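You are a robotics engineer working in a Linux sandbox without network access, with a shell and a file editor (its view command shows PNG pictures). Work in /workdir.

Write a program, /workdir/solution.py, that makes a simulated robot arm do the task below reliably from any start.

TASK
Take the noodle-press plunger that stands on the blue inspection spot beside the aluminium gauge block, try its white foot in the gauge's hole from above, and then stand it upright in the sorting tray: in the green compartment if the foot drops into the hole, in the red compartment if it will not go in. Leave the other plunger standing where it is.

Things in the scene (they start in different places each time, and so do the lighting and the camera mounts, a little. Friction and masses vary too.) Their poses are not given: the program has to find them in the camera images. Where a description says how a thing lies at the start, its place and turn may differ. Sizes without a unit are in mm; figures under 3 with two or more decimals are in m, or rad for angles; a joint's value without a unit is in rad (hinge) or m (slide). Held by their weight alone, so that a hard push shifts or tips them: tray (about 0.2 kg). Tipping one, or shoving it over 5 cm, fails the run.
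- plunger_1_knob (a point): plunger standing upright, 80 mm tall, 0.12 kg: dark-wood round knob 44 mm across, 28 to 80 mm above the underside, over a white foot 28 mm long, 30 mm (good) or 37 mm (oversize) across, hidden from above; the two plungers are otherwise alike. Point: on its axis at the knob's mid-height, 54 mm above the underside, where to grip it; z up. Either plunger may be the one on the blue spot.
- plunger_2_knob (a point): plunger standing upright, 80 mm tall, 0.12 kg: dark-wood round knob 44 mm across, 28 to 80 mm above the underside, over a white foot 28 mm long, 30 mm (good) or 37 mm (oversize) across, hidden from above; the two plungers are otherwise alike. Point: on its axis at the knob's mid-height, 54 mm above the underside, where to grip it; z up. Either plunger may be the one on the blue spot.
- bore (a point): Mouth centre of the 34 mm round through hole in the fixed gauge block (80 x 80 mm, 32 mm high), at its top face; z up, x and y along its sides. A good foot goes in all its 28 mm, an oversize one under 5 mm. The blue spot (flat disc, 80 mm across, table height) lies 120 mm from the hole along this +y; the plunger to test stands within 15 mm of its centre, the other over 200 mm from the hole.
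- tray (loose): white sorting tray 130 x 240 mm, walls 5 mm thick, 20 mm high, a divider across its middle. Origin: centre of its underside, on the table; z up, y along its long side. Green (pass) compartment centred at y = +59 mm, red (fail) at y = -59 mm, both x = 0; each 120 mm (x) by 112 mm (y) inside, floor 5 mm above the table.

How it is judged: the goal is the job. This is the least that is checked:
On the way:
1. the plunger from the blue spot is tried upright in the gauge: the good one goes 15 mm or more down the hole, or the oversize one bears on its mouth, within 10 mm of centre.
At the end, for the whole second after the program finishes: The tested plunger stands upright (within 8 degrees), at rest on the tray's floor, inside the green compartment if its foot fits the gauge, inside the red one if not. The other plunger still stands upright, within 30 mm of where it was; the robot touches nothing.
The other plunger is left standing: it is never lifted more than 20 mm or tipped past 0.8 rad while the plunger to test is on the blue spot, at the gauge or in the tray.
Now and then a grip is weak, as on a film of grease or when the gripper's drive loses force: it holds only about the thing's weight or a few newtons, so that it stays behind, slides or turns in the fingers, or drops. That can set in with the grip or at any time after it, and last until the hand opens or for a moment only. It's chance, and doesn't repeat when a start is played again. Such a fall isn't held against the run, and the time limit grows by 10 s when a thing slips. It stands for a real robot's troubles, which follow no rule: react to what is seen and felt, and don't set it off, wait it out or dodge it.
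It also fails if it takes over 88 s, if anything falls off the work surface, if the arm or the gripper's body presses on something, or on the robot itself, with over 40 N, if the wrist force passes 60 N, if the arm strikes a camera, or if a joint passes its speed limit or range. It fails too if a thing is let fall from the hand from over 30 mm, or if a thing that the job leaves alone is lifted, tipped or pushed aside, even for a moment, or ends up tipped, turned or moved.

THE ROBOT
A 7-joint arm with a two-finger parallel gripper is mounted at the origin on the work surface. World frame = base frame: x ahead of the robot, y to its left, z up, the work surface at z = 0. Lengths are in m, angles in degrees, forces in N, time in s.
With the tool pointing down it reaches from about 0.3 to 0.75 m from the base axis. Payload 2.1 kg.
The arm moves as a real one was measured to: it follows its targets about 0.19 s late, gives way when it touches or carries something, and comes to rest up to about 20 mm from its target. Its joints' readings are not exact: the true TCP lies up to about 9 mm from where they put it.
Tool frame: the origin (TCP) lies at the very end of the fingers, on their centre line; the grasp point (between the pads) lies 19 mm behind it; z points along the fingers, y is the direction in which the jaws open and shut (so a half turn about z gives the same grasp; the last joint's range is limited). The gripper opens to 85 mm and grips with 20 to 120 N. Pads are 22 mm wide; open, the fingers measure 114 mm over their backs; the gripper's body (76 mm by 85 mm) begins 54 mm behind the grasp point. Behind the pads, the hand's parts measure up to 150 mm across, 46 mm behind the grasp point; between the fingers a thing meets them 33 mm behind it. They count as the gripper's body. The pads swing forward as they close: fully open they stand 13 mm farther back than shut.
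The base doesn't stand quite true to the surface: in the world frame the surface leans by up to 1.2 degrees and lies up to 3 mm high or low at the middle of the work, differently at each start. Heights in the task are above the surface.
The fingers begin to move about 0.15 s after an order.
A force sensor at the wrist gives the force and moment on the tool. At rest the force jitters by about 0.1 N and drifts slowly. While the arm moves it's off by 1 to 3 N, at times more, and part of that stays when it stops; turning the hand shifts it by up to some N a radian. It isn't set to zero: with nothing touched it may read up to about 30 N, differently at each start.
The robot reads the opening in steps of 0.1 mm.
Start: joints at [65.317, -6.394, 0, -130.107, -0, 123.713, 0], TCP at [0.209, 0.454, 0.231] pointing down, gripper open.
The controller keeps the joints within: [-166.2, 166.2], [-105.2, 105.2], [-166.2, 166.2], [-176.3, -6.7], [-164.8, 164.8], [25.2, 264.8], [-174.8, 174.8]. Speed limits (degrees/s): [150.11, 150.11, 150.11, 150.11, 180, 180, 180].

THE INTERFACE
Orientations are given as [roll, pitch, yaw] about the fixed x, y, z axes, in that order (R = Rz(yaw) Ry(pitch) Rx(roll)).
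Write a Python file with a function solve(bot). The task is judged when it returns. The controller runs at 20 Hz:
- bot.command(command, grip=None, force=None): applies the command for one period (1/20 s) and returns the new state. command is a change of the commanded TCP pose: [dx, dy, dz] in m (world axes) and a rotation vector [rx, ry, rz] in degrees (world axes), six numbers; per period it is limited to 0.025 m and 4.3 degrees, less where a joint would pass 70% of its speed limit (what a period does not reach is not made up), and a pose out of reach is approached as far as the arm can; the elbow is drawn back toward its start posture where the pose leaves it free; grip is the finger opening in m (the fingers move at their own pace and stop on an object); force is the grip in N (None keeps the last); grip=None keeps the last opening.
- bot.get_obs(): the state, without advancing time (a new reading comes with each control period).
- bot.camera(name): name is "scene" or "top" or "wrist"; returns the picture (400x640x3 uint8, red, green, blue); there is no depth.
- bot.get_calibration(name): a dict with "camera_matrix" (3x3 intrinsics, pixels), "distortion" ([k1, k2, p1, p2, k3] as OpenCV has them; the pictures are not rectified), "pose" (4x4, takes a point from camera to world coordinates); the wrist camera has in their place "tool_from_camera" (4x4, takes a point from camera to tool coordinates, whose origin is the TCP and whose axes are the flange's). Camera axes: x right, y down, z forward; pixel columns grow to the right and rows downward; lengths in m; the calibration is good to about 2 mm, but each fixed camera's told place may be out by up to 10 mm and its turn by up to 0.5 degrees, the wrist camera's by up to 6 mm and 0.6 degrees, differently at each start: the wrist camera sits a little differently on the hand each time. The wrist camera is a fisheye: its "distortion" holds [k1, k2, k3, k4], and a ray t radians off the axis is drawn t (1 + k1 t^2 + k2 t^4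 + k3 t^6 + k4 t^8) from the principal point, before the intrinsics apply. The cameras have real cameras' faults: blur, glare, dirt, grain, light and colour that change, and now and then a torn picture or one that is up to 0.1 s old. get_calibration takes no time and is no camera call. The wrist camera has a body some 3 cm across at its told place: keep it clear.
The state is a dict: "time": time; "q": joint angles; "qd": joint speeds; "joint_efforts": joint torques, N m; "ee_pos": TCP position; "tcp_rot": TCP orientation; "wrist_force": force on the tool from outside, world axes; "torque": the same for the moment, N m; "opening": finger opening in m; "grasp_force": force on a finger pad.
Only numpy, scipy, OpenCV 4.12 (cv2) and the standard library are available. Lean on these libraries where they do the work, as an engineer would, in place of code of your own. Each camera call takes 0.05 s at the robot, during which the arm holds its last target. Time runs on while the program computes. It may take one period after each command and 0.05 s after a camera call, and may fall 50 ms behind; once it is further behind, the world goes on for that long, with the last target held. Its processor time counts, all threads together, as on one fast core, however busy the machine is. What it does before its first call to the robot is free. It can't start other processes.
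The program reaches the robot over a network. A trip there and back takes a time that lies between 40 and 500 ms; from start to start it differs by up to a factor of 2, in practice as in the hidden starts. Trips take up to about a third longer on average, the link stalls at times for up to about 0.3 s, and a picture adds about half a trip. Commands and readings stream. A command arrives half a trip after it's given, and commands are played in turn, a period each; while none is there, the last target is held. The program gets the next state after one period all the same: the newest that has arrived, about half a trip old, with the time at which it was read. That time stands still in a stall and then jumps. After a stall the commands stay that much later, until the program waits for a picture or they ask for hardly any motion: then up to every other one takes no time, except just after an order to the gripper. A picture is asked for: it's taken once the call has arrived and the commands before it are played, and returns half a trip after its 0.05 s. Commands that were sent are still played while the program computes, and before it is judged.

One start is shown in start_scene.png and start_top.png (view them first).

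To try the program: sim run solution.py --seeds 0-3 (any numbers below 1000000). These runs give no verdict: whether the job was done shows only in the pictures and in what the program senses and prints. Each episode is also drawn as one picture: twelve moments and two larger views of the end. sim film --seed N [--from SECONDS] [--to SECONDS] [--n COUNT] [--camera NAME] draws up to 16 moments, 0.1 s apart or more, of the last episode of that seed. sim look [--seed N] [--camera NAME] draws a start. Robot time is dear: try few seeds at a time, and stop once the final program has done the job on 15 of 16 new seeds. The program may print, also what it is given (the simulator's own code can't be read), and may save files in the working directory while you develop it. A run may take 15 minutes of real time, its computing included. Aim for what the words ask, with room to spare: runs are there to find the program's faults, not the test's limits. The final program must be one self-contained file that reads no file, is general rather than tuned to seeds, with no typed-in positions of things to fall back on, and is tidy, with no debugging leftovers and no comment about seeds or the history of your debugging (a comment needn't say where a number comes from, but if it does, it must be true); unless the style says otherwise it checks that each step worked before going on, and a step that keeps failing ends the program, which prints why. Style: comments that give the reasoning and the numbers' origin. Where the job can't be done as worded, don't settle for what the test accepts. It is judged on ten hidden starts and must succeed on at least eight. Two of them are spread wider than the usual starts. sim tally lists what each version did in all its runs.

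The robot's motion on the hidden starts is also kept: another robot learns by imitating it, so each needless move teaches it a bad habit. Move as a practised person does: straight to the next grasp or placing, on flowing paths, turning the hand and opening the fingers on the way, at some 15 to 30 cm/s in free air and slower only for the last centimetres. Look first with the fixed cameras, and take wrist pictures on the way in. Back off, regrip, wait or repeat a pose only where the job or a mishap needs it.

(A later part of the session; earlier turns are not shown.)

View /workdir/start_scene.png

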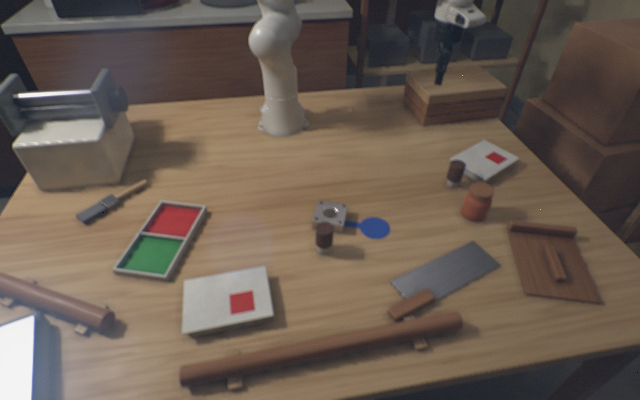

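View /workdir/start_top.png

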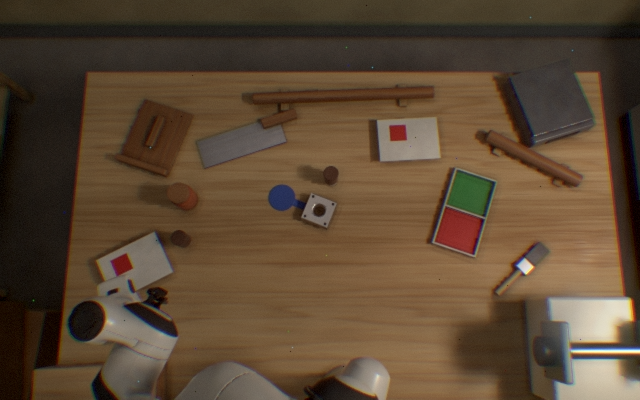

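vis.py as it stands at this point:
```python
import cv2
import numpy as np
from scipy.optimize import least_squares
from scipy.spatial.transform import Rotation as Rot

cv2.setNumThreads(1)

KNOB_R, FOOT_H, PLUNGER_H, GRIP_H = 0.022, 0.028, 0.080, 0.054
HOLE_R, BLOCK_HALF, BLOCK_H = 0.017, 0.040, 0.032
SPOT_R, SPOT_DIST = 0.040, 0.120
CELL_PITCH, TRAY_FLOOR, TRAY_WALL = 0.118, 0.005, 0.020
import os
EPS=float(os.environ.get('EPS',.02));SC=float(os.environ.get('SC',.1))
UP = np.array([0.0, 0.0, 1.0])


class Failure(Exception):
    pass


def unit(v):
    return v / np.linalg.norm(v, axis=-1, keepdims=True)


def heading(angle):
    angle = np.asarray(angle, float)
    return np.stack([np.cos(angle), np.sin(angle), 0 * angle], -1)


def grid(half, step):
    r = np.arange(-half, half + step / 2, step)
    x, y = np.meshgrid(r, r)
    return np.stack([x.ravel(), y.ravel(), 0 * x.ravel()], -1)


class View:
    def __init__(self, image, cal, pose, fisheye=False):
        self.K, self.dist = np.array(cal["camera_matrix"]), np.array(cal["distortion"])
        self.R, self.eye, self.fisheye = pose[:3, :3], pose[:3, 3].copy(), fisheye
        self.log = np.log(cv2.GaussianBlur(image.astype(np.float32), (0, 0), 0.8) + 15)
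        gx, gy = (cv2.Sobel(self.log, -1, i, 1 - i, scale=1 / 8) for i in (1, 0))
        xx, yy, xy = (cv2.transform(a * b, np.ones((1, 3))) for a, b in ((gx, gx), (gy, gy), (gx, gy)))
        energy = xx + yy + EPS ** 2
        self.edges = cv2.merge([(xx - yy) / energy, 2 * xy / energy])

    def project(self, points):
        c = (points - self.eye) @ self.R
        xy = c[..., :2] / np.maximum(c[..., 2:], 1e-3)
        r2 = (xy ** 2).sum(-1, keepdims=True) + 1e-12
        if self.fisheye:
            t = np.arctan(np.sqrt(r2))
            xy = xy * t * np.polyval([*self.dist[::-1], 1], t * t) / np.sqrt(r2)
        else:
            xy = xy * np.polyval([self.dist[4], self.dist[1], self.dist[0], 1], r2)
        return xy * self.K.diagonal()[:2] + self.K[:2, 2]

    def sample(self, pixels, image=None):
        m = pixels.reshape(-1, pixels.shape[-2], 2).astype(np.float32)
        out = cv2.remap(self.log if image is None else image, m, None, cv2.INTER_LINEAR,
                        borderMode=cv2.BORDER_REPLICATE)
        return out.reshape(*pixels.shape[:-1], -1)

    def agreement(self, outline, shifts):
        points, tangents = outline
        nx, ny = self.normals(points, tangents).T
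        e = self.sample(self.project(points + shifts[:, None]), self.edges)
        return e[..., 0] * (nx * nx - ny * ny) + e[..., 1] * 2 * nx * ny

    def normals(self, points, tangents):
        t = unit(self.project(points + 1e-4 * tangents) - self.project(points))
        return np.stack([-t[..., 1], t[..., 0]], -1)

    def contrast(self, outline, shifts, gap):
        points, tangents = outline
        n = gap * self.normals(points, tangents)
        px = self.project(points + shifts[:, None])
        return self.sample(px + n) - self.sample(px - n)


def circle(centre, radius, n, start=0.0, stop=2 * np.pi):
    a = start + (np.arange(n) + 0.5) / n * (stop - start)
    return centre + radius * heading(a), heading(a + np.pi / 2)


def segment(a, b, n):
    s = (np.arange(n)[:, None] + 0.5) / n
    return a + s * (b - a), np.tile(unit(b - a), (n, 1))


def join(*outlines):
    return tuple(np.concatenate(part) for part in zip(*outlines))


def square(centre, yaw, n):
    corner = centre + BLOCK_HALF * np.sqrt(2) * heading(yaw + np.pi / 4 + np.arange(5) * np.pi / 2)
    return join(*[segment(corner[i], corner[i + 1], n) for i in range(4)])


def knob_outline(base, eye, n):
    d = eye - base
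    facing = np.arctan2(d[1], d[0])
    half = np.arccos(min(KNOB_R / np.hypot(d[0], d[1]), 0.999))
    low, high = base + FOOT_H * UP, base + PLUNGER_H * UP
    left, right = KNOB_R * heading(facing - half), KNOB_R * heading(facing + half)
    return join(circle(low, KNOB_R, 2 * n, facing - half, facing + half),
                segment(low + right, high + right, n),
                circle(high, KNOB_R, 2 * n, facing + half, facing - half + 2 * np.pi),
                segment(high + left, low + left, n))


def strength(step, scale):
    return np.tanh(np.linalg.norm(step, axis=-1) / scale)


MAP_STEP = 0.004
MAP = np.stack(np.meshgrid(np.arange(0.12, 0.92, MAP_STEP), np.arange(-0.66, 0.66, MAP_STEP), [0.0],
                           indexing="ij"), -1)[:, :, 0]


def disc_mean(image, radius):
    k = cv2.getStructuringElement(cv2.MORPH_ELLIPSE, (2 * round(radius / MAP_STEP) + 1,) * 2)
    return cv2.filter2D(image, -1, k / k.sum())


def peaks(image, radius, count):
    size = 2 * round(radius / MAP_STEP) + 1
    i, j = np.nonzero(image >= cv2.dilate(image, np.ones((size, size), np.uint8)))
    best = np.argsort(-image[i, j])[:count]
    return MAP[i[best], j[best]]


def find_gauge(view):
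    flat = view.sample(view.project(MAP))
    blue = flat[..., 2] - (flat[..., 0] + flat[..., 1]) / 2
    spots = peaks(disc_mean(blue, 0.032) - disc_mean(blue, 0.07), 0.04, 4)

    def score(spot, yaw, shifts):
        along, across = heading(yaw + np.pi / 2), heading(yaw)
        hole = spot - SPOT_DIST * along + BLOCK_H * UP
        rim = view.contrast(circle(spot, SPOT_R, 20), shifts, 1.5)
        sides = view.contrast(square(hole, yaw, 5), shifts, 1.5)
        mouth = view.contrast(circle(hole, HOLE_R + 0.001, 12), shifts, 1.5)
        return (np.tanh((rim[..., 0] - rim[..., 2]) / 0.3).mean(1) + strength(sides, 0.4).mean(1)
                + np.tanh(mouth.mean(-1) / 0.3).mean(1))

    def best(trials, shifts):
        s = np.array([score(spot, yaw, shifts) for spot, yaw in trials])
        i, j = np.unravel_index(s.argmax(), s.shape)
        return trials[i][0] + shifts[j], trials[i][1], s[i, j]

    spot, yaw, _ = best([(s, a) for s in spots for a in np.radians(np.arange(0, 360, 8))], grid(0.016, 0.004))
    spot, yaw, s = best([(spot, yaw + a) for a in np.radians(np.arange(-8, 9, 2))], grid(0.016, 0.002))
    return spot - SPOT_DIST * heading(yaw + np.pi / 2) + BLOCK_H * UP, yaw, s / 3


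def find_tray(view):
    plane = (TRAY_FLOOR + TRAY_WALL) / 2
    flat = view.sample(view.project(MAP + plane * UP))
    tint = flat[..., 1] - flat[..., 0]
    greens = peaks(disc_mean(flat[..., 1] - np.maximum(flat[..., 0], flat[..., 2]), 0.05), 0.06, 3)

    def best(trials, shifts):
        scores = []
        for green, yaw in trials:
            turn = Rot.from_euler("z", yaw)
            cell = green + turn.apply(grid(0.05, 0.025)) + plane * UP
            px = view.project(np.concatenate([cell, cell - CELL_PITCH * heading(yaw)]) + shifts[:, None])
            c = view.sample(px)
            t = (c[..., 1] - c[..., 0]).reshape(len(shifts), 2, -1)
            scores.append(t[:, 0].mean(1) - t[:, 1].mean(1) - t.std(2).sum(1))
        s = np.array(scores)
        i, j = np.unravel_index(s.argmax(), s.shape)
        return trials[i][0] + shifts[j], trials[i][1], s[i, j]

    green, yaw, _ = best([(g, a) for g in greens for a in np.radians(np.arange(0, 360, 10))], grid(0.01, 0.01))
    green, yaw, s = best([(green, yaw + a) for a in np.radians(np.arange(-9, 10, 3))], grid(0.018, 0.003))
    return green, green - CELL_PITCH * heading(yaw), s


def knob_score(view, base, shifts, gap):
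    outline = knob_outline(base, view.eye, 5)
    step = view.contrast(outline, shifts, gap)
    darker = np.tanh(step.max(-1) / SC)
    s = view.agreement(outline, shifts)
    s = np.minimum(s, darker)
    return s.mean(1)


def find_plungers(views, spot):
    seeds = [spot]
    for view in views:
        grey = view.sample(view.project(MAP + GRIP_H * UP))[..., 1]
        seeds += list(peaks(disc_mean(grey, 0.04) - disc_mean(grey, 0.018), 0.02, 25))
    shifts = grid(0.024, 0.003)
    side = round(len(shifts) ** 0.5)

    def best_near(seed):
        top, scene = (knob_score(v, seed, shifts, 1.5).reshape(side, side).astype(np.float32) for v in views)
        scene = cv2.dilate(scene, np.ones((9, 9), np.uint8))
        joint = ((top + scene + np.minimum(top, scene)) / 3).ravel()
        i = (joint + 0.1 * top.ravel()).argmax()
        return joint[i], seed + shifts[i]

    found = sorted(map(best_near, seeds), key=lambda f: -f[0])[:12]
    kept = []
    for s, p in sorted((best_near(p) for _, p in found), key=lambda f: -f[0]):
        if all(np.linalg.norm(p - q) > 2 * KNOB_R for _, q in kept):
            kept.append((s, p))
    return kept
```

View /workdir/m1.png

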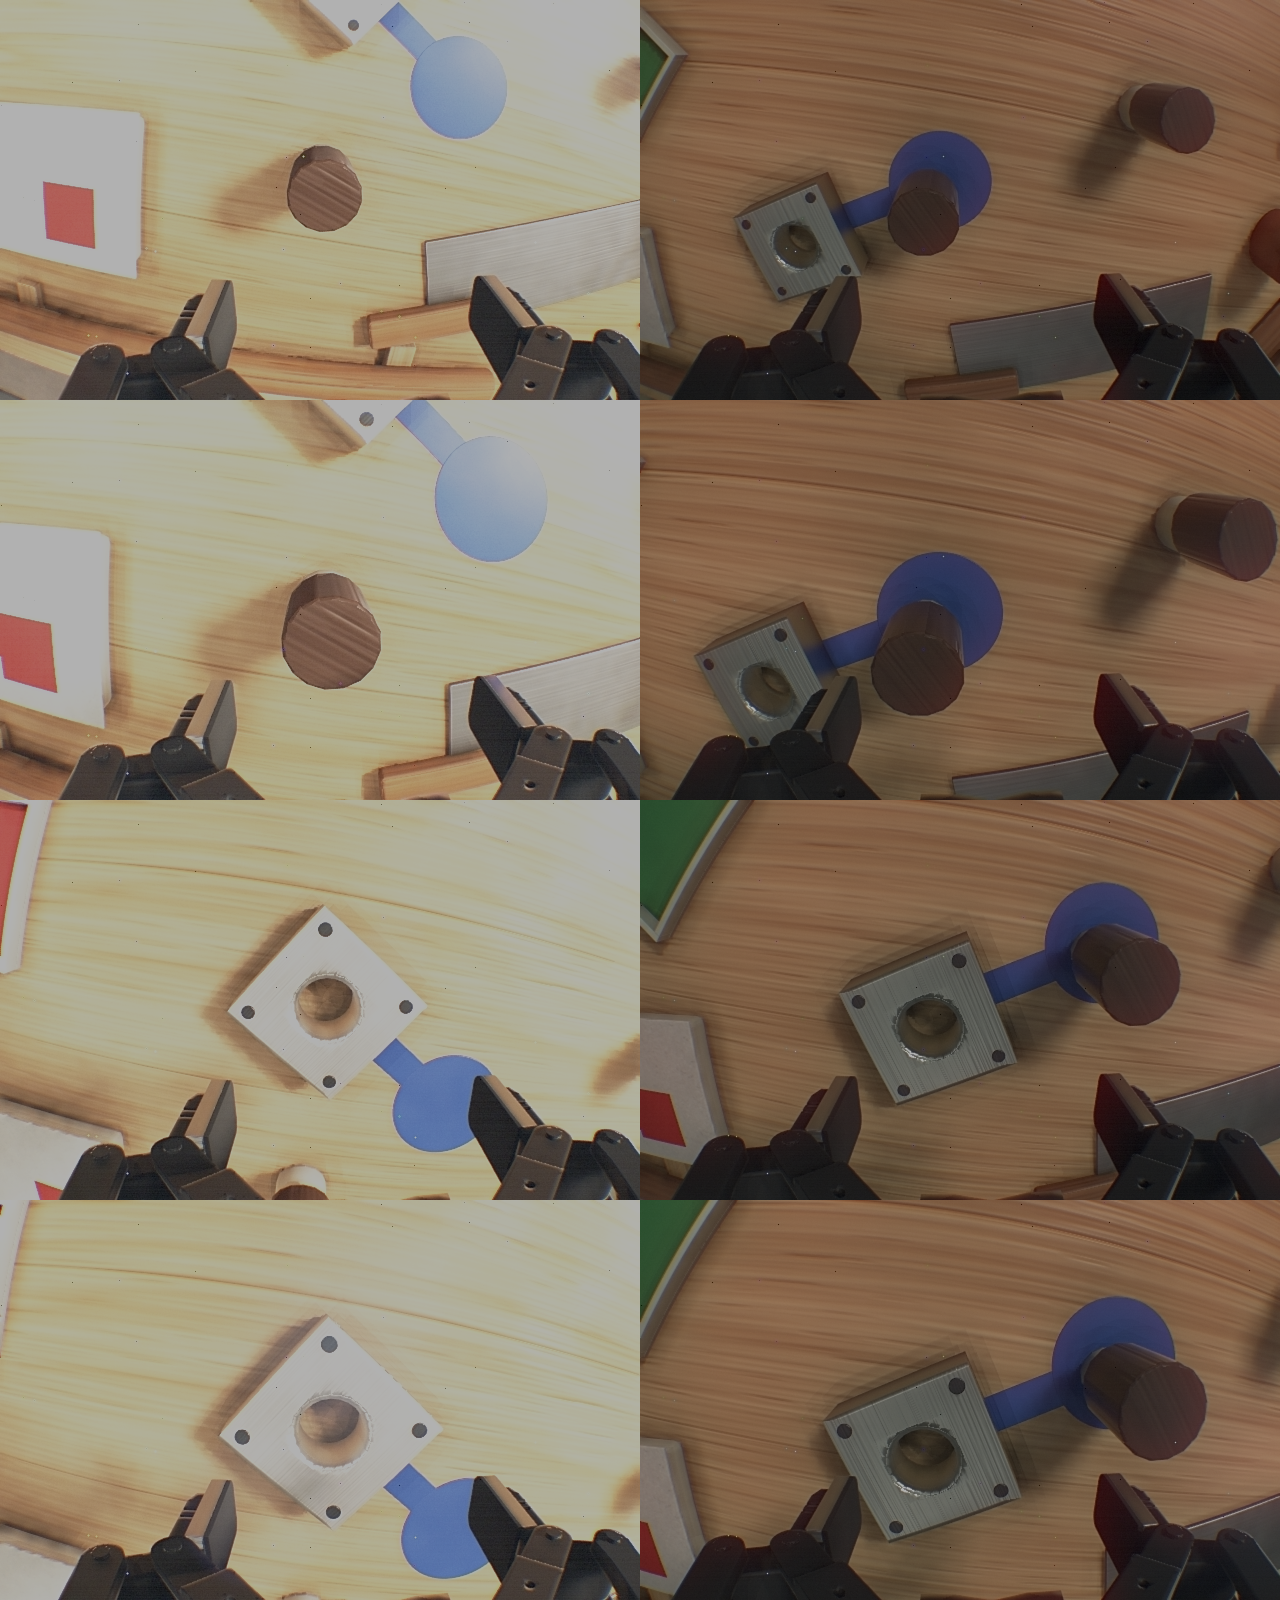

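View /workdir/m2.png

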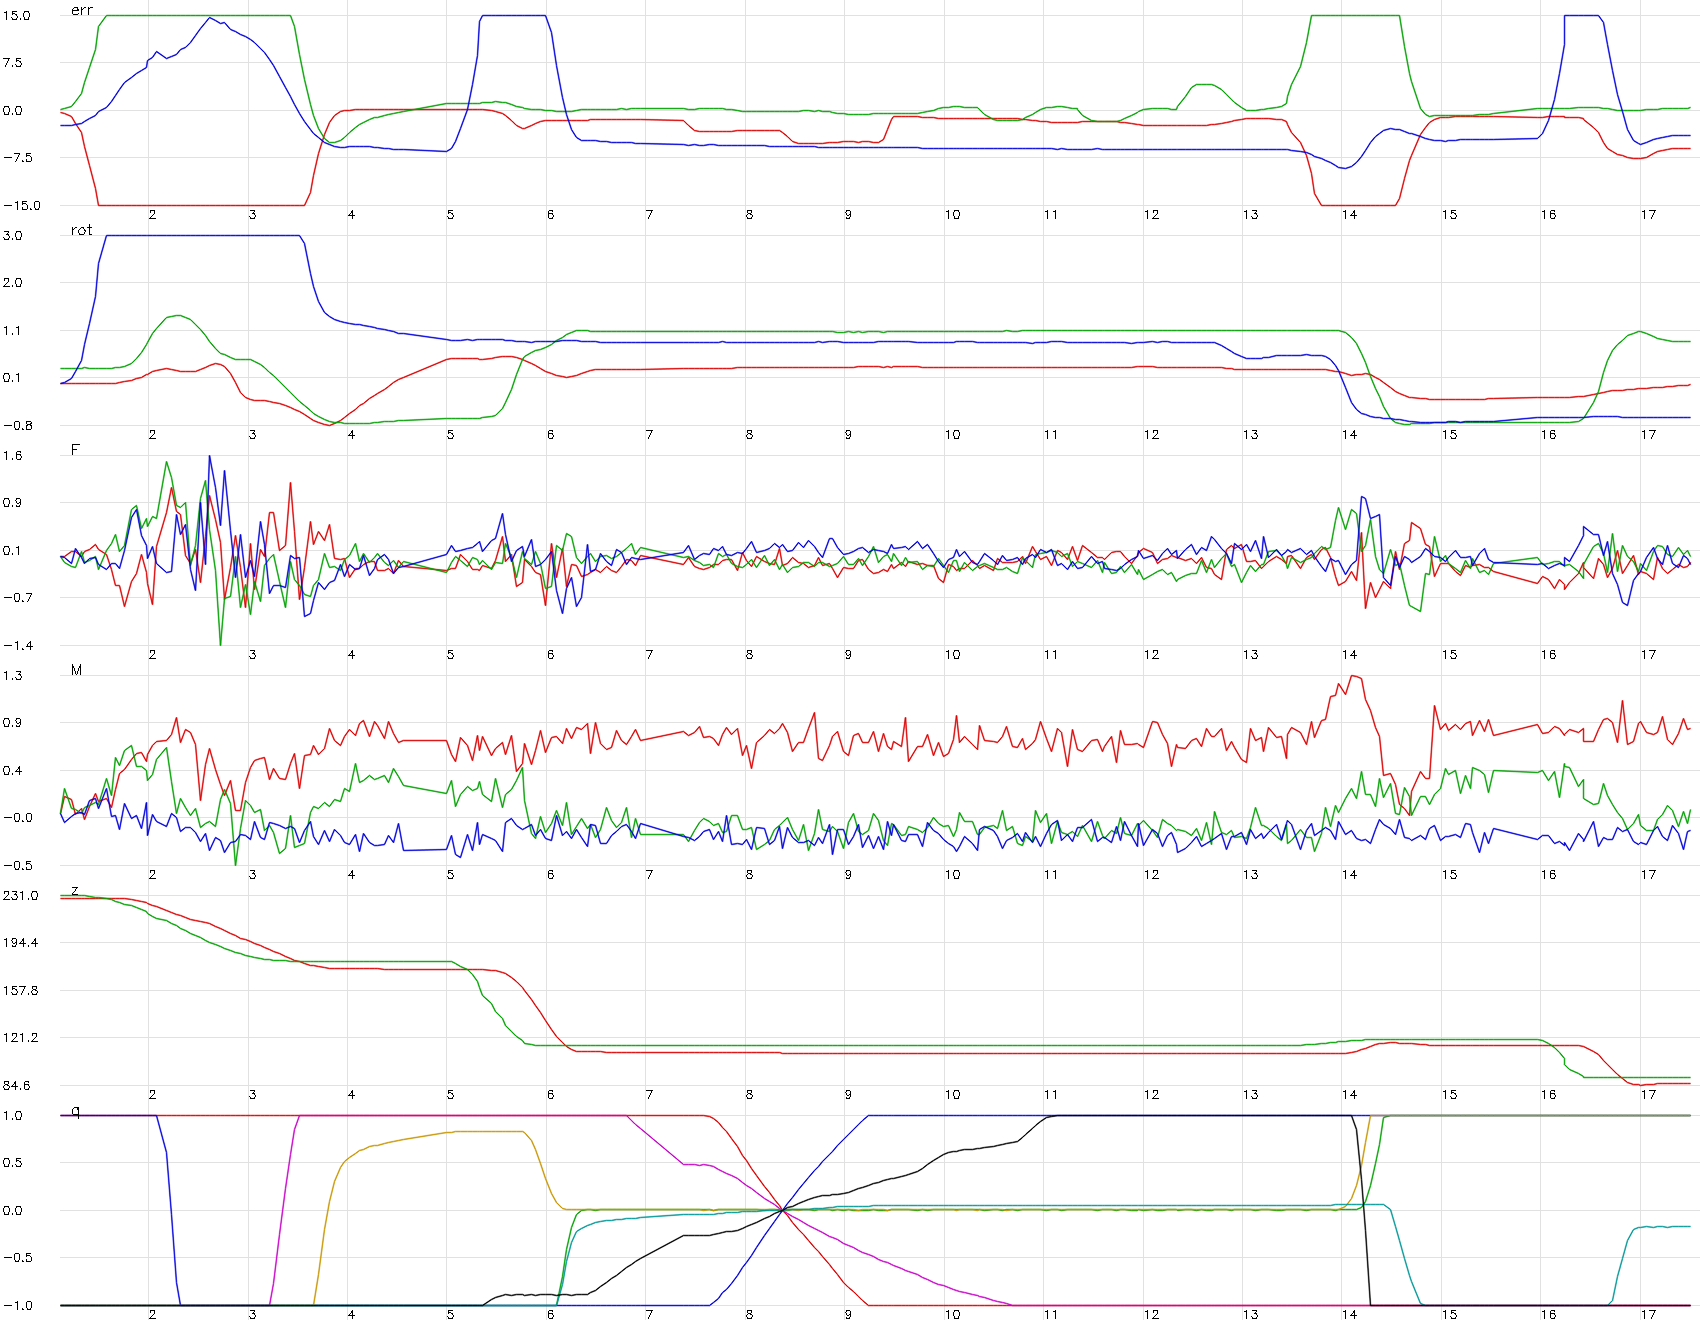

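```bash
cd /workdir; python3 - <<'E'
import pickle
from vis import *
D=[pickle.load(open(f'data/e1_{k}.pkl','rb')) for k in(534,644)]
rows=[]
for d in D:
    im=d['pics'][0][0]; c=d['cal']['wrist']; v=View(im,c,c['tool_from_camera'],True)
    b=cv2.resize((255*(im/255.)**.6).astype(np.uint8),None,fx=4,fy=4,interpolation=cv2.INTER_CUBIC)
    for y in(-.0427,.0427):
        P=np.array([[-.011,y,-.013],[.011,y,-.013],[.011,y,-.0505],[-.011,y,-.0505]])
        print(v.project(P).round(1))
        cv2.polylines(b,[((v.project(P)+.5)*4-.5).round().astype(np.int32)],True,(0,255,0),1)
    rows.append(b[4*260:,4*150:4*590])
rows.append(np.hstack([cv2.resize(d['pics'][3][0][110:330,x:x+220],None,fx=4,fy=4,interpolation=cv2.INTER_CUBIC) for d,x in zip(D,(220,175))]))
cv2.imwrite('m1.png',np.vstack(rows)[...,::-1])
E
```

View /workdir/m1.png

```text
[[470.6 259.2]
 [462.1 312. ]
 [496.4 374.2]
 [512.1 314. ]]
[[226.9 260.9]
 [232.4 314.9]
 [210.1 381.1]
 [199.4 319.4]]
[[470.6 259.2]
 [462.2 312. ]
 [496.4 374.2]
 [512.1 314. ]]
[[226.9 260.9]
 [232.4 314.9]
 [210.1 381.1]
 [199.4 319.4]]
```

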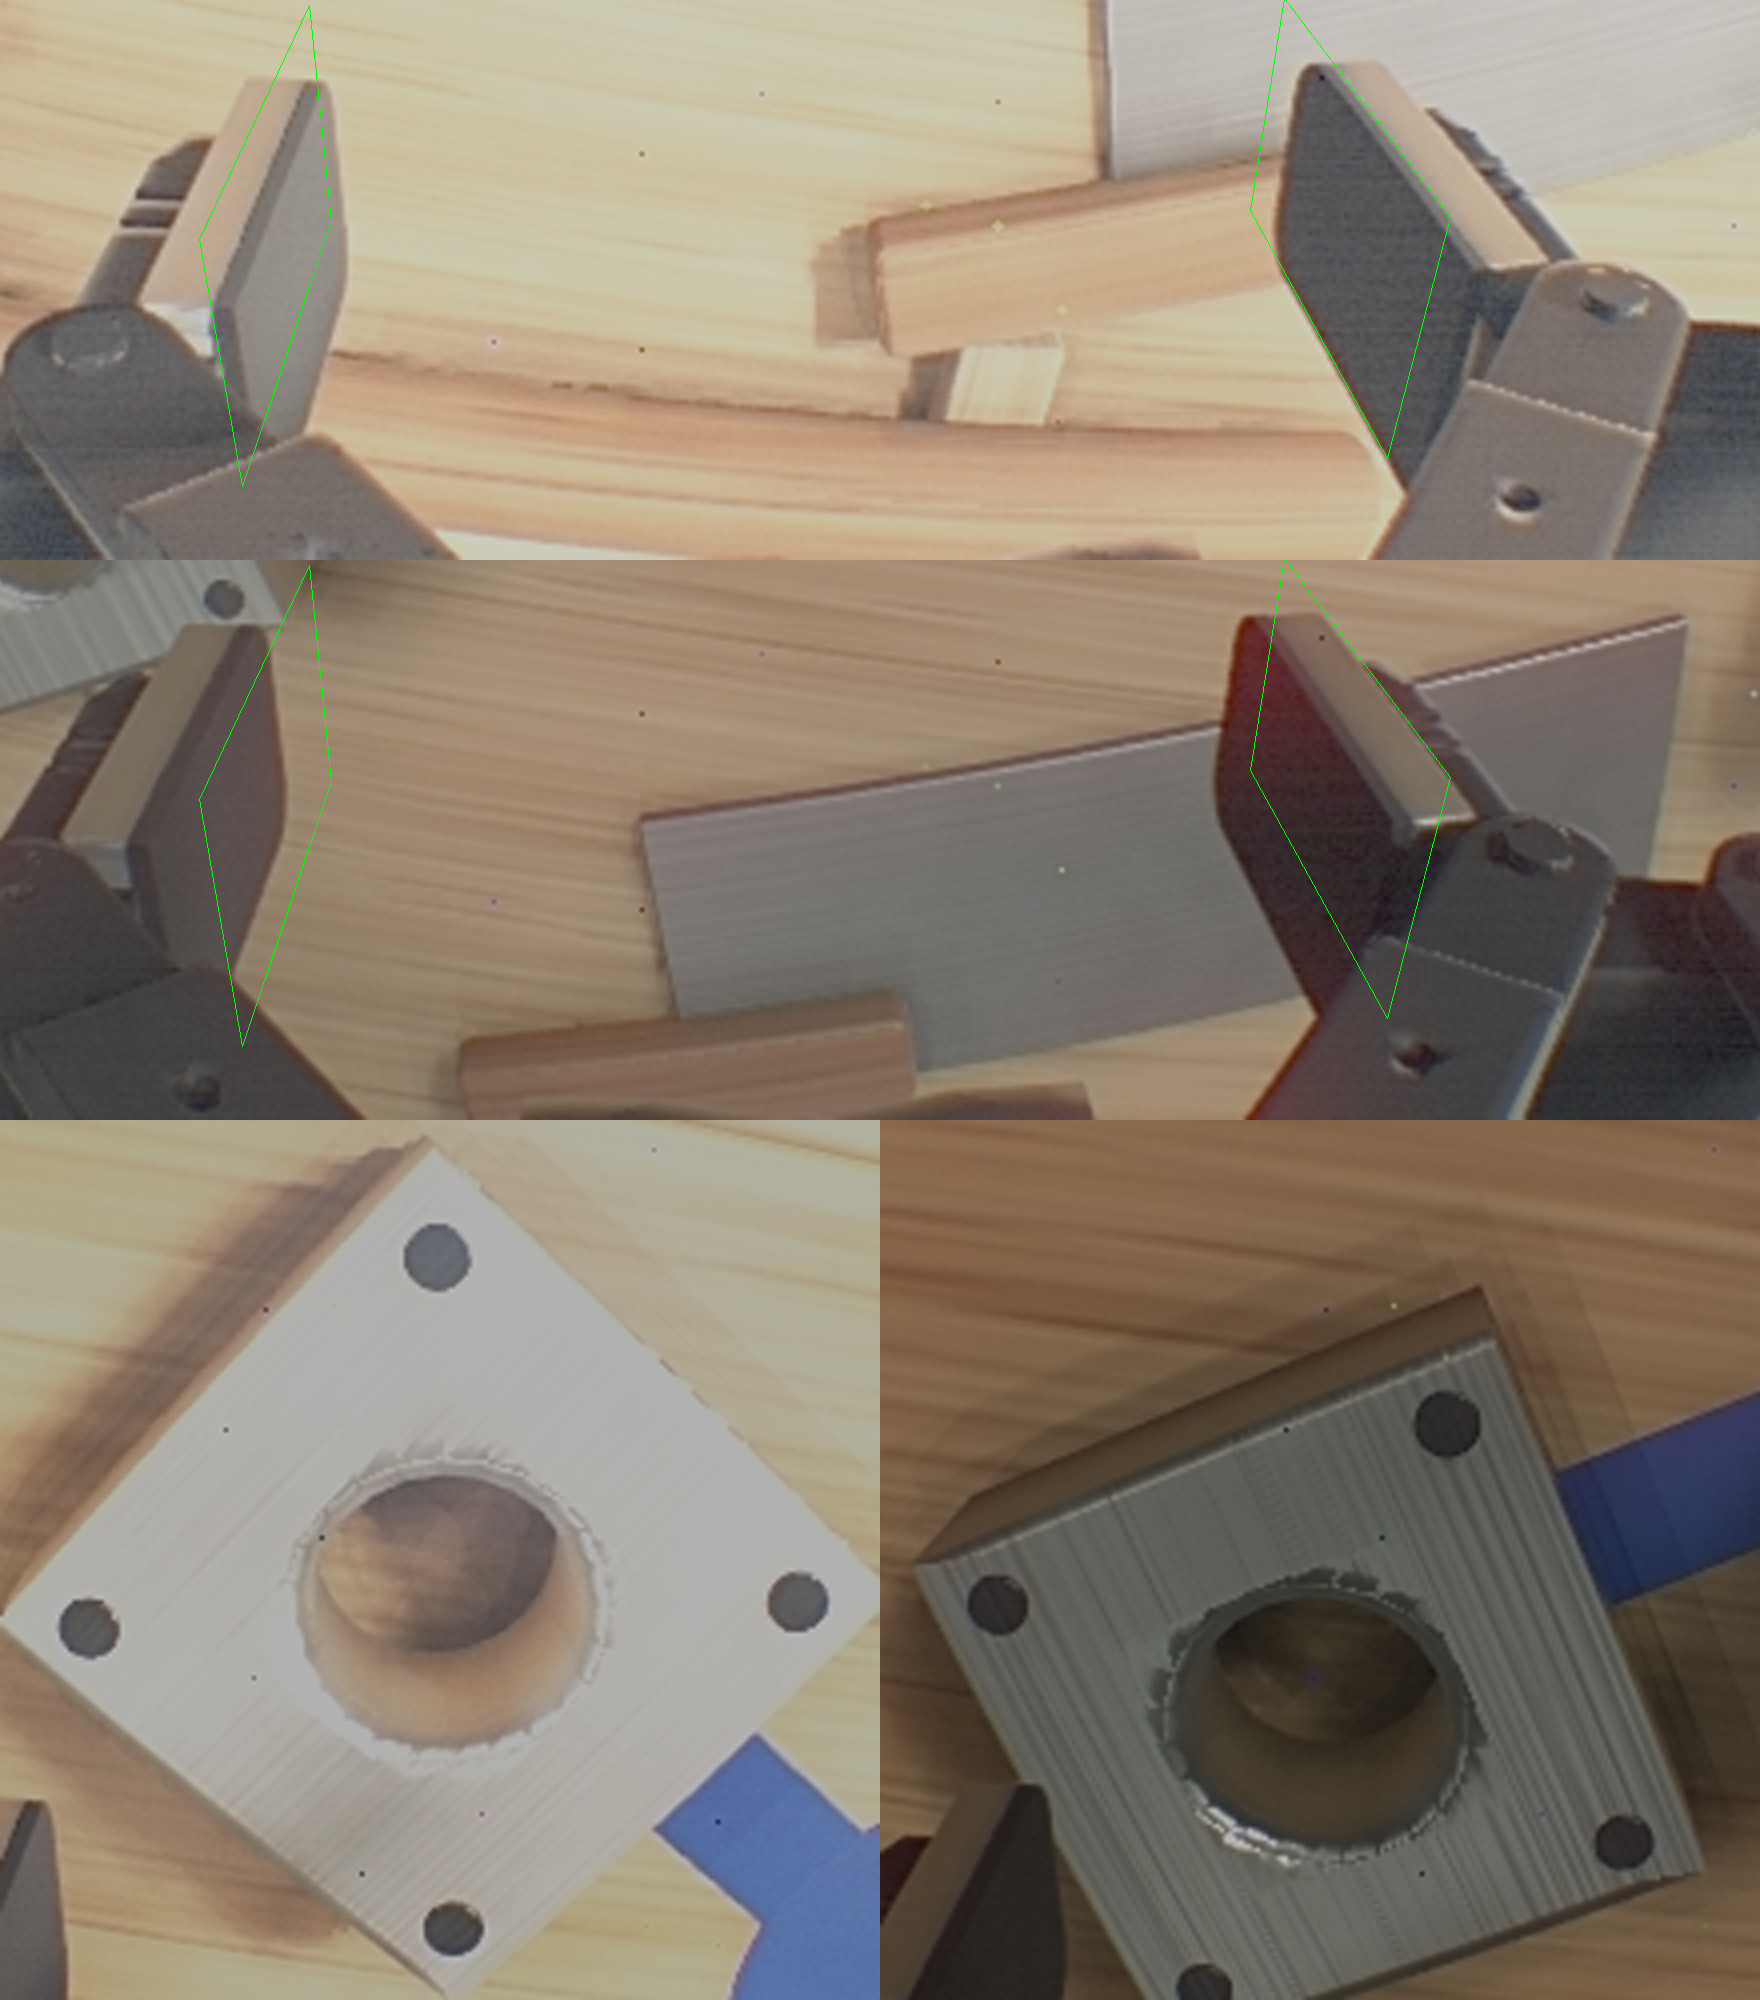

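```bash
cd /workdir; for s in $(seq 0 39); do p=$(sim look --seed $s --camera wrist | sed 's/picture: //'); mv $p looks/wrist_$s.png; done
cat >> vis.py <<'E'


def fit_edges(view, model, guess, slack, reaches=(6, 3, 2)):
    """Refine the parameters of an outline until it lies on the picture's edges."""
    x = np.array(guess, float)
    for reach in reaches:
        points, tangents = model(x)
        px, n = view.project(points), view.normals(points, tangents)
        along = np.arange(-reach - 1, reach + 1.1, 0.5)
        profile = view.sample(px[:, None] + along[:, None] * n[:, None], view.colour)
        slope = np.linalg.norm(profile[:, 2:] - profile[:, :-2], axis=-1)
        along = along[1:-1]
        k = (slope * np.exp(-0.5 * (along / (1.5 * reach)) ** 2))[:, 1:-1].argmax(1) + 1
        a, b, c = (slope[np.arange(len(k)), k + i] for i in (-1, 0, 1))
        crest = (b >= a) & (b >= c) & view.contains(px)
        edge = px + (along[k] + 0.25 * (a - c) / np.minimum(a - 2 * b + c, -1e-6) * crest)[:, None] * n
        weight = crest * np.tanh(b / 6)

        def misses(p):
            return ((view.project(model(p)[0]) - edge) * n).sum(1)

        x = least_squares(lambda p: np.r_[weight * misses(p), (p - guess) / slack], x,
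                          loss="cauchy", f_scale=reach / 4, x_scale=slack, max_nfev=8).x
    return x, float(np.mean((weight > 0.3) & (abs(misses(x)) < 1.0)))


def pads(tip=-0.013, half=0.011, gap=0.0427, thick=0.007):
    parts = []
    for s in (-1, 1):
        y = s * gap
        p = lambda *v: np.array(v)
        parts += [segment(p(-0.007, y, tip), p(0.007, y, tip), 8),
                  segment(p(half, y, tip - 0.004), p(half, y, tip - 0.028), 8),
                  segment(p(-half, y + s * 0.001, tip), p(-half, y + s * 0.006, tip), 6),
                  segment(p(-half, y + s * thick, tip - 0.001), p(-half, y + s * thick, tip - 0.010), 4)]
    return join(*parts)
E
python3 - <<'E'
s=open('/workdir/vis.py').read()
s=s.replace('''        self.log = np.log(cv2.GaussianBlur(image.astype(np.float32), (0, 0), 0.8) + 15)
''','''        self.colour = cv2.GaussianBlur(image.astype(np.float32), (0, 0), 0.8)
        self.log = np.log(self.colour + 15)
''')
s=s.replace('''    def agreement(''','''    def contains(self, pixels):
        return ((pixels > 4) & (pixels < np.array(self.colour.shape[1::-1]) - 5)).all(-1)

    def agreement(''')
open('/workdir/vis.py','w').write(s)
E
cat > tpad.py <<'E'
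import pickle
from vis import *
c=pickle.load(open('data/s0.pkl','rb'))['cal']['wrist']
T=[];X=[]
for s in range(40):
    im=cv2.imread(f'looks/wrist_{s}.png')[...,::-1].copy(); v=View(im,c,c['tool_from_camera'],True)
    P,Tn=pads(tip=-.0165)
    sh=np.concatenate([grid(.011,.0005)+z*UP for z in np.arange(-.008,.0081,.002)])
    sc=v.agreement((P,Tn),sh).mean(1); g=sh[sc.argmax()]
    x,q=fit_edges(v,lambda p:(P+p,Tn),g,np.ones(3)*.005,(3,2))
    def m(p): a,b=pads(-.0165,p[3],.0427,p[4]); return a+p[:3],b
    x2,q2=fit_edges(v,m,np.r_[x,.011,.007],np.ones(5)*.005,(3,2))
    print(s,'%.2f %.2f'%(sc.max(),q),(1e3*x).round(1),(1e3*x2).round(1),round(q2,2)); X.append(x2)
    b=cv2.resize(im,None,fx=2,fy=2)
    for u in v.project(P+x): cv2.circle(b,tuple(((u+.5)*2-.5).round().astype(int)),1,(0,255,0),-1)
    T.append(np.hstack([b[480:780,370:530],b[480:780,860:1060]]))
X=np.array(X)*1e3;print(X.mean(0),X.std(0),X.min(0),X.max(0))
cv2.imwrite('m1.png',np.vstack([np.hstack(T[5*k:5*k+5]) for k in range(6)])[...,::-1])
E
python3 tpad.py
```

View /workdir/m1.png

```text
0 0.77 0.58 [ 4.3 -2.5 -1.7] [ 4.5 -2.1 -0.  10.   7.2] 0.65
1 0.81 0.56 [3.8 3.5 0.2] [4.2 4.  2.5 9.8 7.7] 0.69
2 0.74 0.60 [ 6.2 -0.9  4. ] [ 6.  -0.8  4.  10.5  7. ] 0.73
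3 0.86 0.44 [ 1.5 -0.5 -0.8] [ 1.3 -0.2  1.   9.9  7.9] 0.88
4 0.83 0.44 [ 0.1 -0.5  5.7] [ 0.5 -0.1  7.9  9.9  7.7] 0.73
5 0.80 0.46 [-1.8 -1.5  5.7] [-2.4 -1.4  6.  10.2  7.7] 0.79
6 0.77 0.60 [ 1.5 -2.4 -3.4] [ 1.6 -2.2 -2.9 10.6  7.3] 0.62
7 0.91 0.46 [1.8 1.3 0.1] [1.8 1.6 1.9 9.9 8. ] 0.88
8 0.71 0.37 [4.1 2.1 2. ] [ 3.5  2.1  2.1 10.2  7.6] 0.77
9 0.84 0.65 [ 1.6 -2.9 -0.7] [ 1.9 -2.4  1.7 10.   7.4] 0.73
10 0.87 0.52 [4.9 3.2 3.9] [ 4.9  3.6  5.1 10.3  7.1] 0.63
11 0.81 0.65 [ 6.  -1.7  5.1] [ 6.6 -1.7  5.1 10.3  7.7] 0.85
12 0.85 0.63 [-0.4 -0.  -2.8] [-0.3  0.1 -1.8 10.6  7.4] 0.65
13 0.90 0.67 [ 1.9 -3.4 -1.6] [ 2.  -3.   0.6 10.1  7.5] 0.81
14 0.78 0.56 [ 4.1 -1.9 -0.1] [ 4.4 -1.4  2.4 10.   7.3] 0.75
15 0.88 0.56 [ 0.6  4.9 -2.9] [ 0.8  5.4 -0.3  9.9  7.7] 0.88
16 0.89 0.65 [ 5.   0.6 -2. ] [ 5.   1.1  0.1 10.   7.6] 0.85
17 0.86 0.54 [-1.9  0.9 -0.5] [-1.6  1.  -0.4 10.3  7.5] 0.73
18 0.82 0.62 [ 5.3 -1.3 -2.6] [ 5.5 -0.9 -0.6 10.   7.7] 0.77
19 0.86 0.58 [3.1 3.1 3.3] [ 3.3  3.2  3.4 10.3  7.6] 0.79
20 0.83 0.58 [ 1.1 -0.8 -1.5] [ 1.2 -0.6 -0.5 10.4  7.3] 0.69
21 0.76 0.56 [-0.1 -0.7 -0.3] [-0.1 -0.2  1.9  9.9  8.3] 0.81
22 0.89 0.52 [ 3.6 -1.3  2.9] [ 3.9 -0.8  5.4 10.   7.4] 0.63
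23 0.87 0.62 [ 3.  -1.  -3.9] [ 3.1 -0.5 -1.8 10.   7.5] 0.73
24 0.79 0.38 [-2.8  4.2  3.8] [-3.1  4.6  5.5 10.   7. ] 0.73
25 0.78 0.52 [4.  3.2 0.6] [ 4.   3.5  2.  10.4  7.2] 0.71
26 0.83 0.67 [ 6.5  0.8 -0. ] [ 6.5  1.3  1.9 10.   7.6] 0.79
27 0.82 0.62 [ 1.3 -3.5  5.2] [ 1.5 -3.5  5.3 10.1  7.7] 0.87
28 0.86 0.60 [-0.6  2.1  3.9] [-0.6  2.6  5.8 10.1  7.8] 0.9
29 0.77 0.62 [ 4.3 -1.1 -2. ] [ 4.2 -0.9 -1.3 10.6  6.8] 0.67
30 0.86 0.65 [ 5.  -0.6  3.2] [ 5.1 -0.3  4.5 10.3  7.3] 0.75
31 0.79 0.60 [-1.3 -4.4  2.6] [-1.  -4.4  2.7 10.5  7.5] 0.71
32 0.85 0.52 [ 1.3  0.4 -0.9] [ 1.3  0.8  0.9 10.1  7.6] 0.81
33 0.81 0.52 [-3.7 -0.1  4.4] [-3.6 -0.1  4.4 10.3  7.6] 0.75
34 0.85 0.54 [6.4 2.4 2.3] [5.4 2.4 2.5 9.9 8. ] 0.92
35 0.73 0.52 [ 5.3 -1.8  3.8] [ 5.3 -1.4  5.7 10.   8.1] 0.58
36 0.81 0.50 [ 1.  -2.7  3.5] [ 1.  -2.5  4.5 10.6  7. ] 0.63
37 0.86 0.52 [3.5 1.1 5.1] [ 3.4  1.5  6.9 10.   7.7] 0.96
38 0.80 0.56 [ 4.6 -1.4 -0.1] [ 4.8 -1.   1.6  9.9  7.6] 0.79
39 0.75 0.48 [-0.8 -3.1  0.8] [-0.6 -2.6  3.4 10.   7.2] 0.69
[ 2.3764197   0.08910018  2.46715262 10.15329208  7.51364822] [2.67942087 2.28499619 2.62483213 0.23141515 0.30315797] [-3.6442534  -4.371866   -2.91868199  9.84232186  6.80464643] [ 6.55167189  5.37510628  7.90895677 10.59649763  8.25562391]
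```

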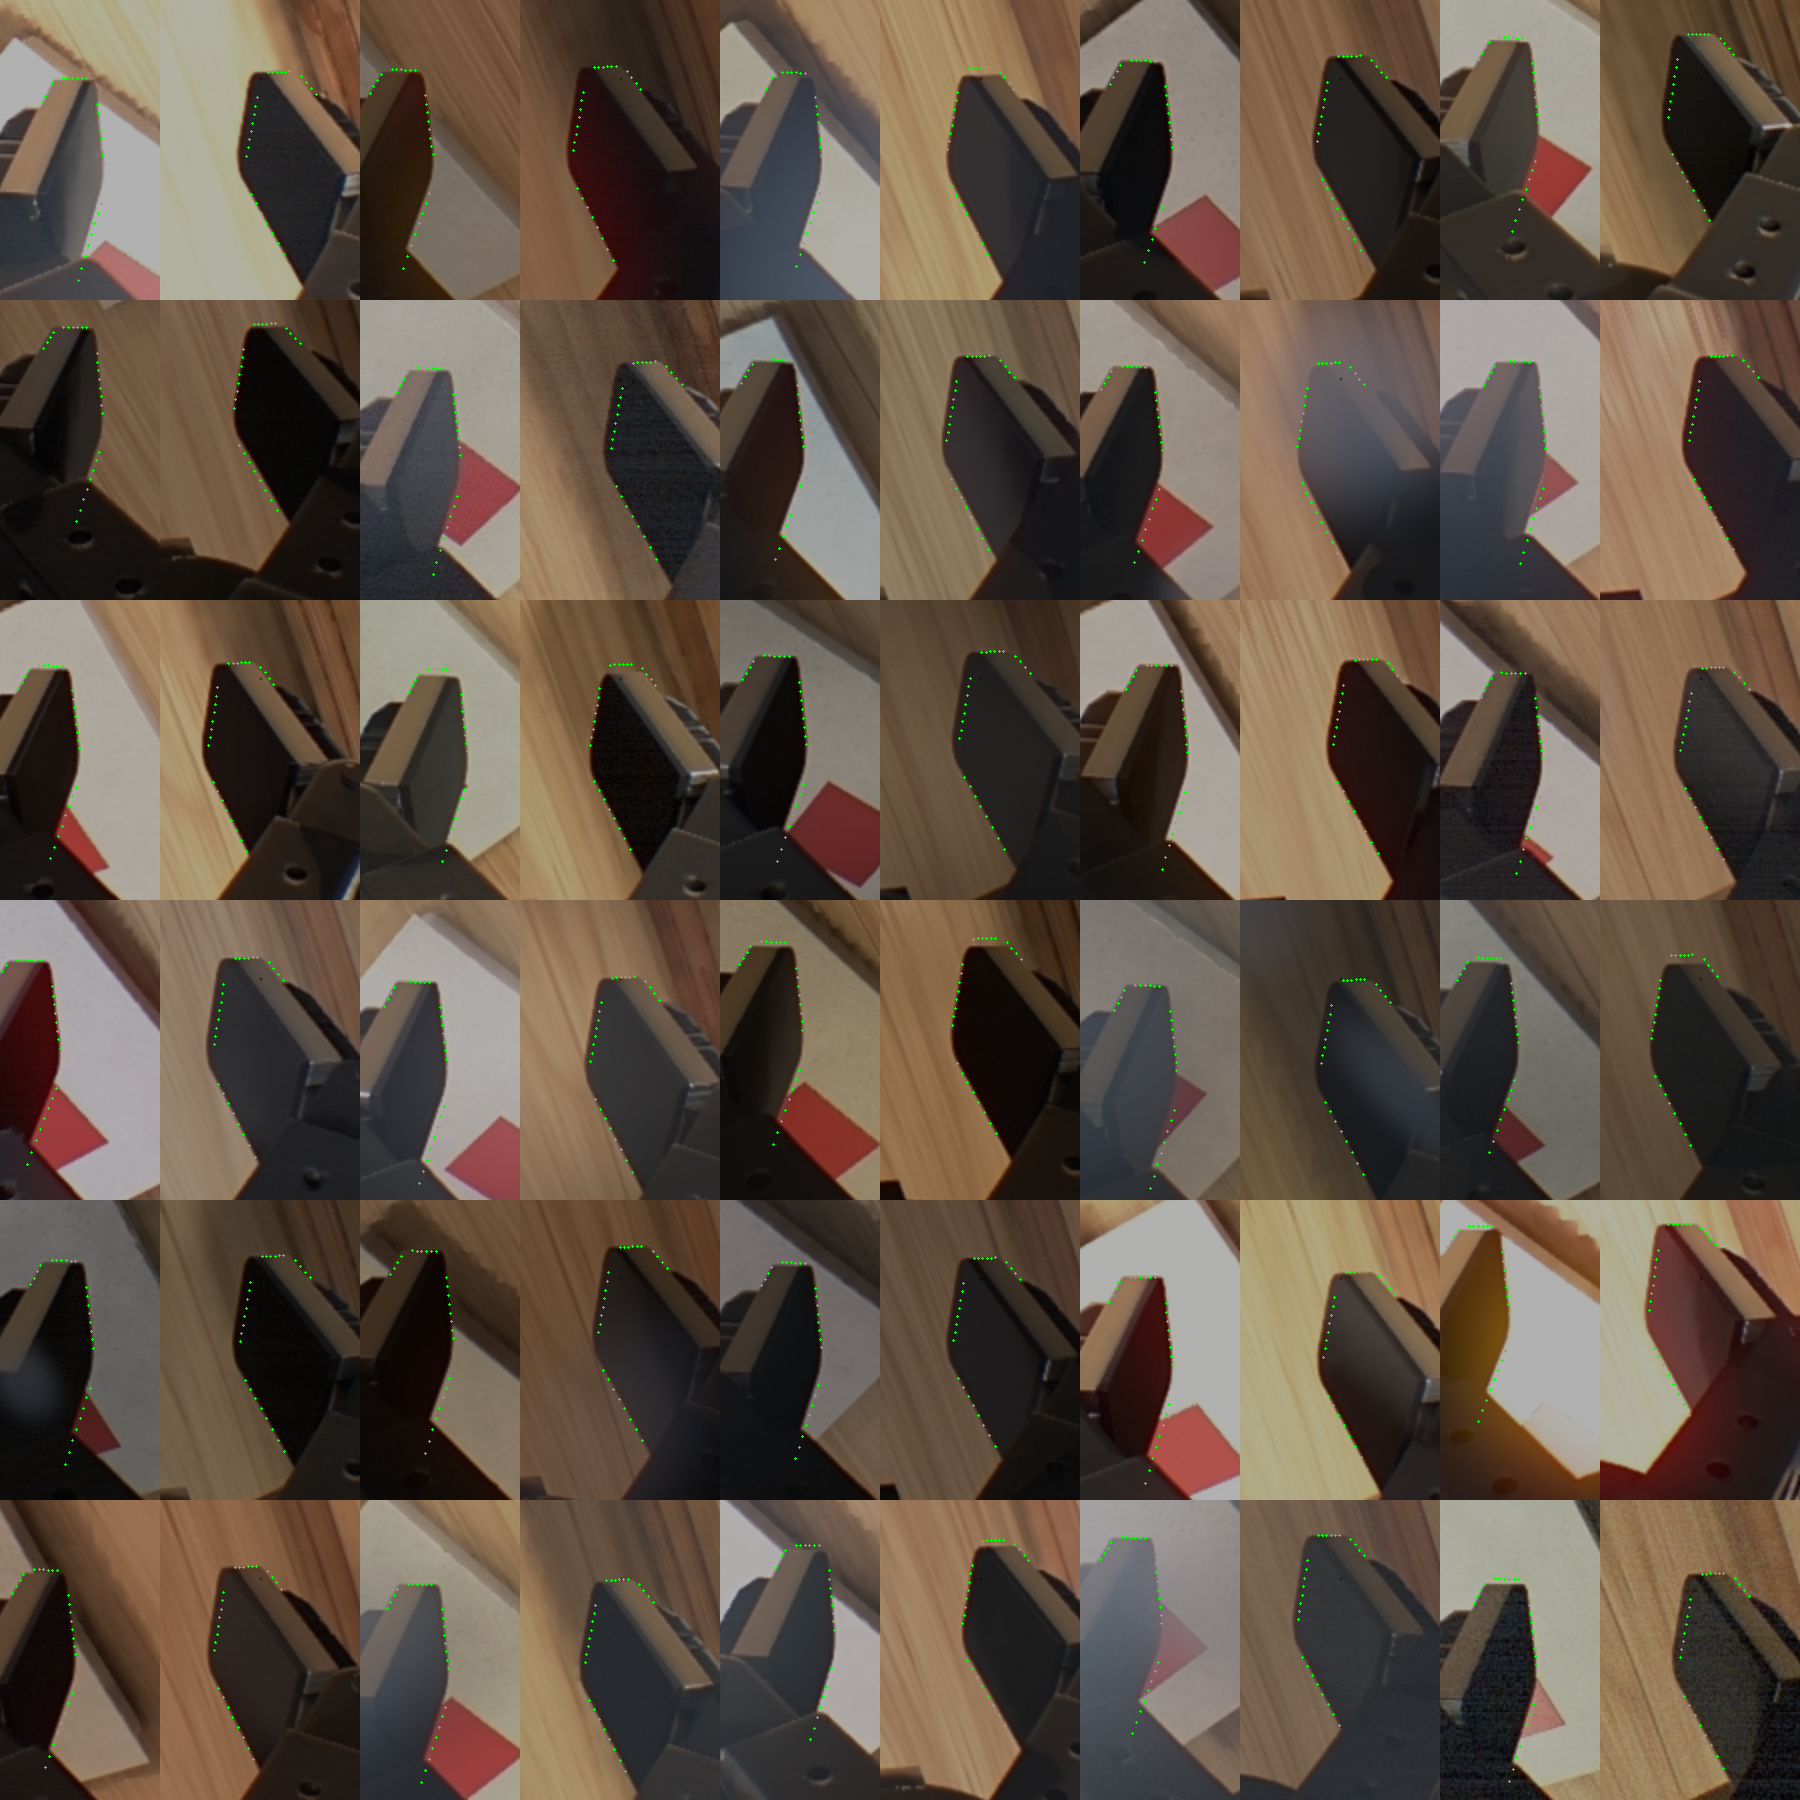

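```bash
cd /workdir; cat > tpad2.py <<'E'
import pickle
from vis import *
c=pickle.load(open('data/s0.pkl','rb'))['cal']['wrist']
def pads2(g):
    tip,half,thick,lean,tip2,gapb=g; parts=[];gap=.0427
    p=lambda *v:np.array(v)
    for s in(-1,1):
        y=s*gap
        parts+=[segment(p(-.007,y,tip),p(.006,y,tip),8),
         segment(p(half,y+s*gapb,tip-.004),p(half,y+s*(gapb+lean),tip-.018),8),
         segment(p(-half,y+s*.002,tip2),p(-half,y+s*.006,tip2),6),
         segment(p(-half,y+s*thick,tip-.002),p(-half,y+s*thick,tip-.009),4)]
    return join(*parts)
g0=np.array([-.014,.0102,.0075,0,-.014,0])
V=[View(cv2.imread(f'looks/wrist_{s}.png')[...,::-1].copy(),c,c['tool_from_camera'],True) for s in range(40)]
for it in range(2):
  X=[];Q=[]
  for v in V:
    P,Tn=pads2(g0)
    sh=np.concatenate([grid(.010,.0005)+z*UP for z in np.arange(-.008,.0081,.002)])
    sc=v.agreement((P,Tn),sh).mean(1); g=sh[sc.argmax()]
    def m(p):
        gg=g0.copy(); gg[[1,2,3]]=p[4:]
        a,b=pads2(gg); return Rot.from_euler('z',p[3]).apply(a)+p[:3],b
    x,q=fit_edges(v,m,np.r_[g,0,g0[[1,2,3]]],np.r_[.005,.005,.005,.01,[.003 if it==0 else 1e-6]*3],(4,3,2)); X.append(x);Q.append((sc.max(),q))
  X=np.array(X);print((1e3*np.median(X,0)).round(2),(1e3*X.mean(0)).round(2),(1e3*X.std(0)).round(2),np.mean(Q,0),np.min(Q,0))
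  g0[[1,2,3]]=np.median(X,0)[4:]
# gauge
def tool(o):
    T=np.eye(4);T[:3,:3]=Rot.from_euler('xyz',o['tcp_rot'],degrees=True).as_matrix();T[:3,3]=o['ee_pos'];return T
for k,dx in((534,X[0,:3]),(644,X[1,:3])):
    d=pickle.load(open(f'data/e1_{k}.pkl','rb')); E=c['tool_from_camera'].copy(); E[:3,3]-=dx; print(dx,d['G'][0][0],d['p'])
    for i,(im,o) in enumerate(d['pics']):
        v=View(im,c,tool(o)@E,True)
        if i>=2:
            hole,yaw,_=d['G'][0]
            def m(p):
                return join(square(p[:3],p[3],12),*[circle(p[:3]+p[4]*2**.5*heading(p[3]+np.pi/4+j*np.pi/2),p[5],12) for j in range(4)])
            best=max(((v.agreement(m(np.r_[hole+z*UP,yaw+a,.0315,.004]),grid(.03,.001)).mean(1),a,z) for a in np.radians([-4,-2,0,2,4]) for z in(-.008,0,.008)),key=lambda b:b[0].max())
            x,q=fit_edges(v,m,np.r_[hole+grid(.03,.001)[best[0].argmax()]+best[2]*UP,yaw+best[1],.0315,.004],np.r_[.01,.01,.01,.1,.003,.003],(4,3,2))
            print('gauge',best[0].max(),(1e3*x).round(1),q)
        else:
            sh=np.concatenate([grid(.03,.001)+z*UP for z in(-.008,0,.008)])
            sc=v.agreement(knob_outline(d['p'],v.eye,10),sh).mean(1)
            x,q=fit_edges(v,lambda p:knob_outline(p,v.eye,14),d['p']+sh[sc.argmax()],np.ones(3)*.01)
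            print('knob',sc.max(),(1e3*x).round(1),q)
E
python3 tpad2.py
```

```text
[ 2.54 -0.17 -0.   -0.36  9.94  7.63  0.01] [ 2.5   0.18  0.41 -0.36  9.93  7.66  0.01] [2.72 2.28 2.53 5.62 0.07 0.28 0.07] [0.9220845  0.87836538] [0.81258364 0.76923077]
[ 2.53 -0.16 -0.   -0.34  9.94  7.63  0.01] [ 2.5   0.18  0.41 -0.4   9.94  7.63  0.01] [2.73 2.28 2.54 5.78 0.   0.   0.  ] [0.92315897 0.87740385] [0.81253276 0.78846154]
[ 0.00482501 -0.00175514 -0.00121213] [0.53489685 0.07251549 0.032     ] [0.685 0.078 0.   ]
knob 0.8614153848991803 [680.8  67.8  -3. ] 0.7857142857142857
knob 0.8792311564448912 [680.6  69.9  -1.9] 0.75
gauge 0.8825563704606504 [5.3120e+02 6.3000e+01 3.6900e+01 5.7167e+03 3.1000e+01 3.8000e+00] 0.8229166666666666
gauge 0.8327867333916686 [5.3080e+02 6.4000e+01 3.6900e+01 5.7171e+03 3.1000e+01 3.9000e+00] 0.8020833333333334
[4.21041255e-03 4.08189653e-03 7.76413878e-05] [0.644      0.05407695 0.032     ] [0.588 0.152 0.   ]
knob 0.888065386240961 [605.6 127.2  -6.6] 0.8214285714285714
knob 0.8370913413941792 [604.8 128.3  -4.8] 0.7738095238095238
gauge 0.8475763017683281 [657.1  31.5  32.1 553.1  31.    4. ] 0.8541666666666666
gauge 0.875344383975509 [656.7  32.1  32.3 552.7  30.9   4. ] 0.7604166666666666
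```

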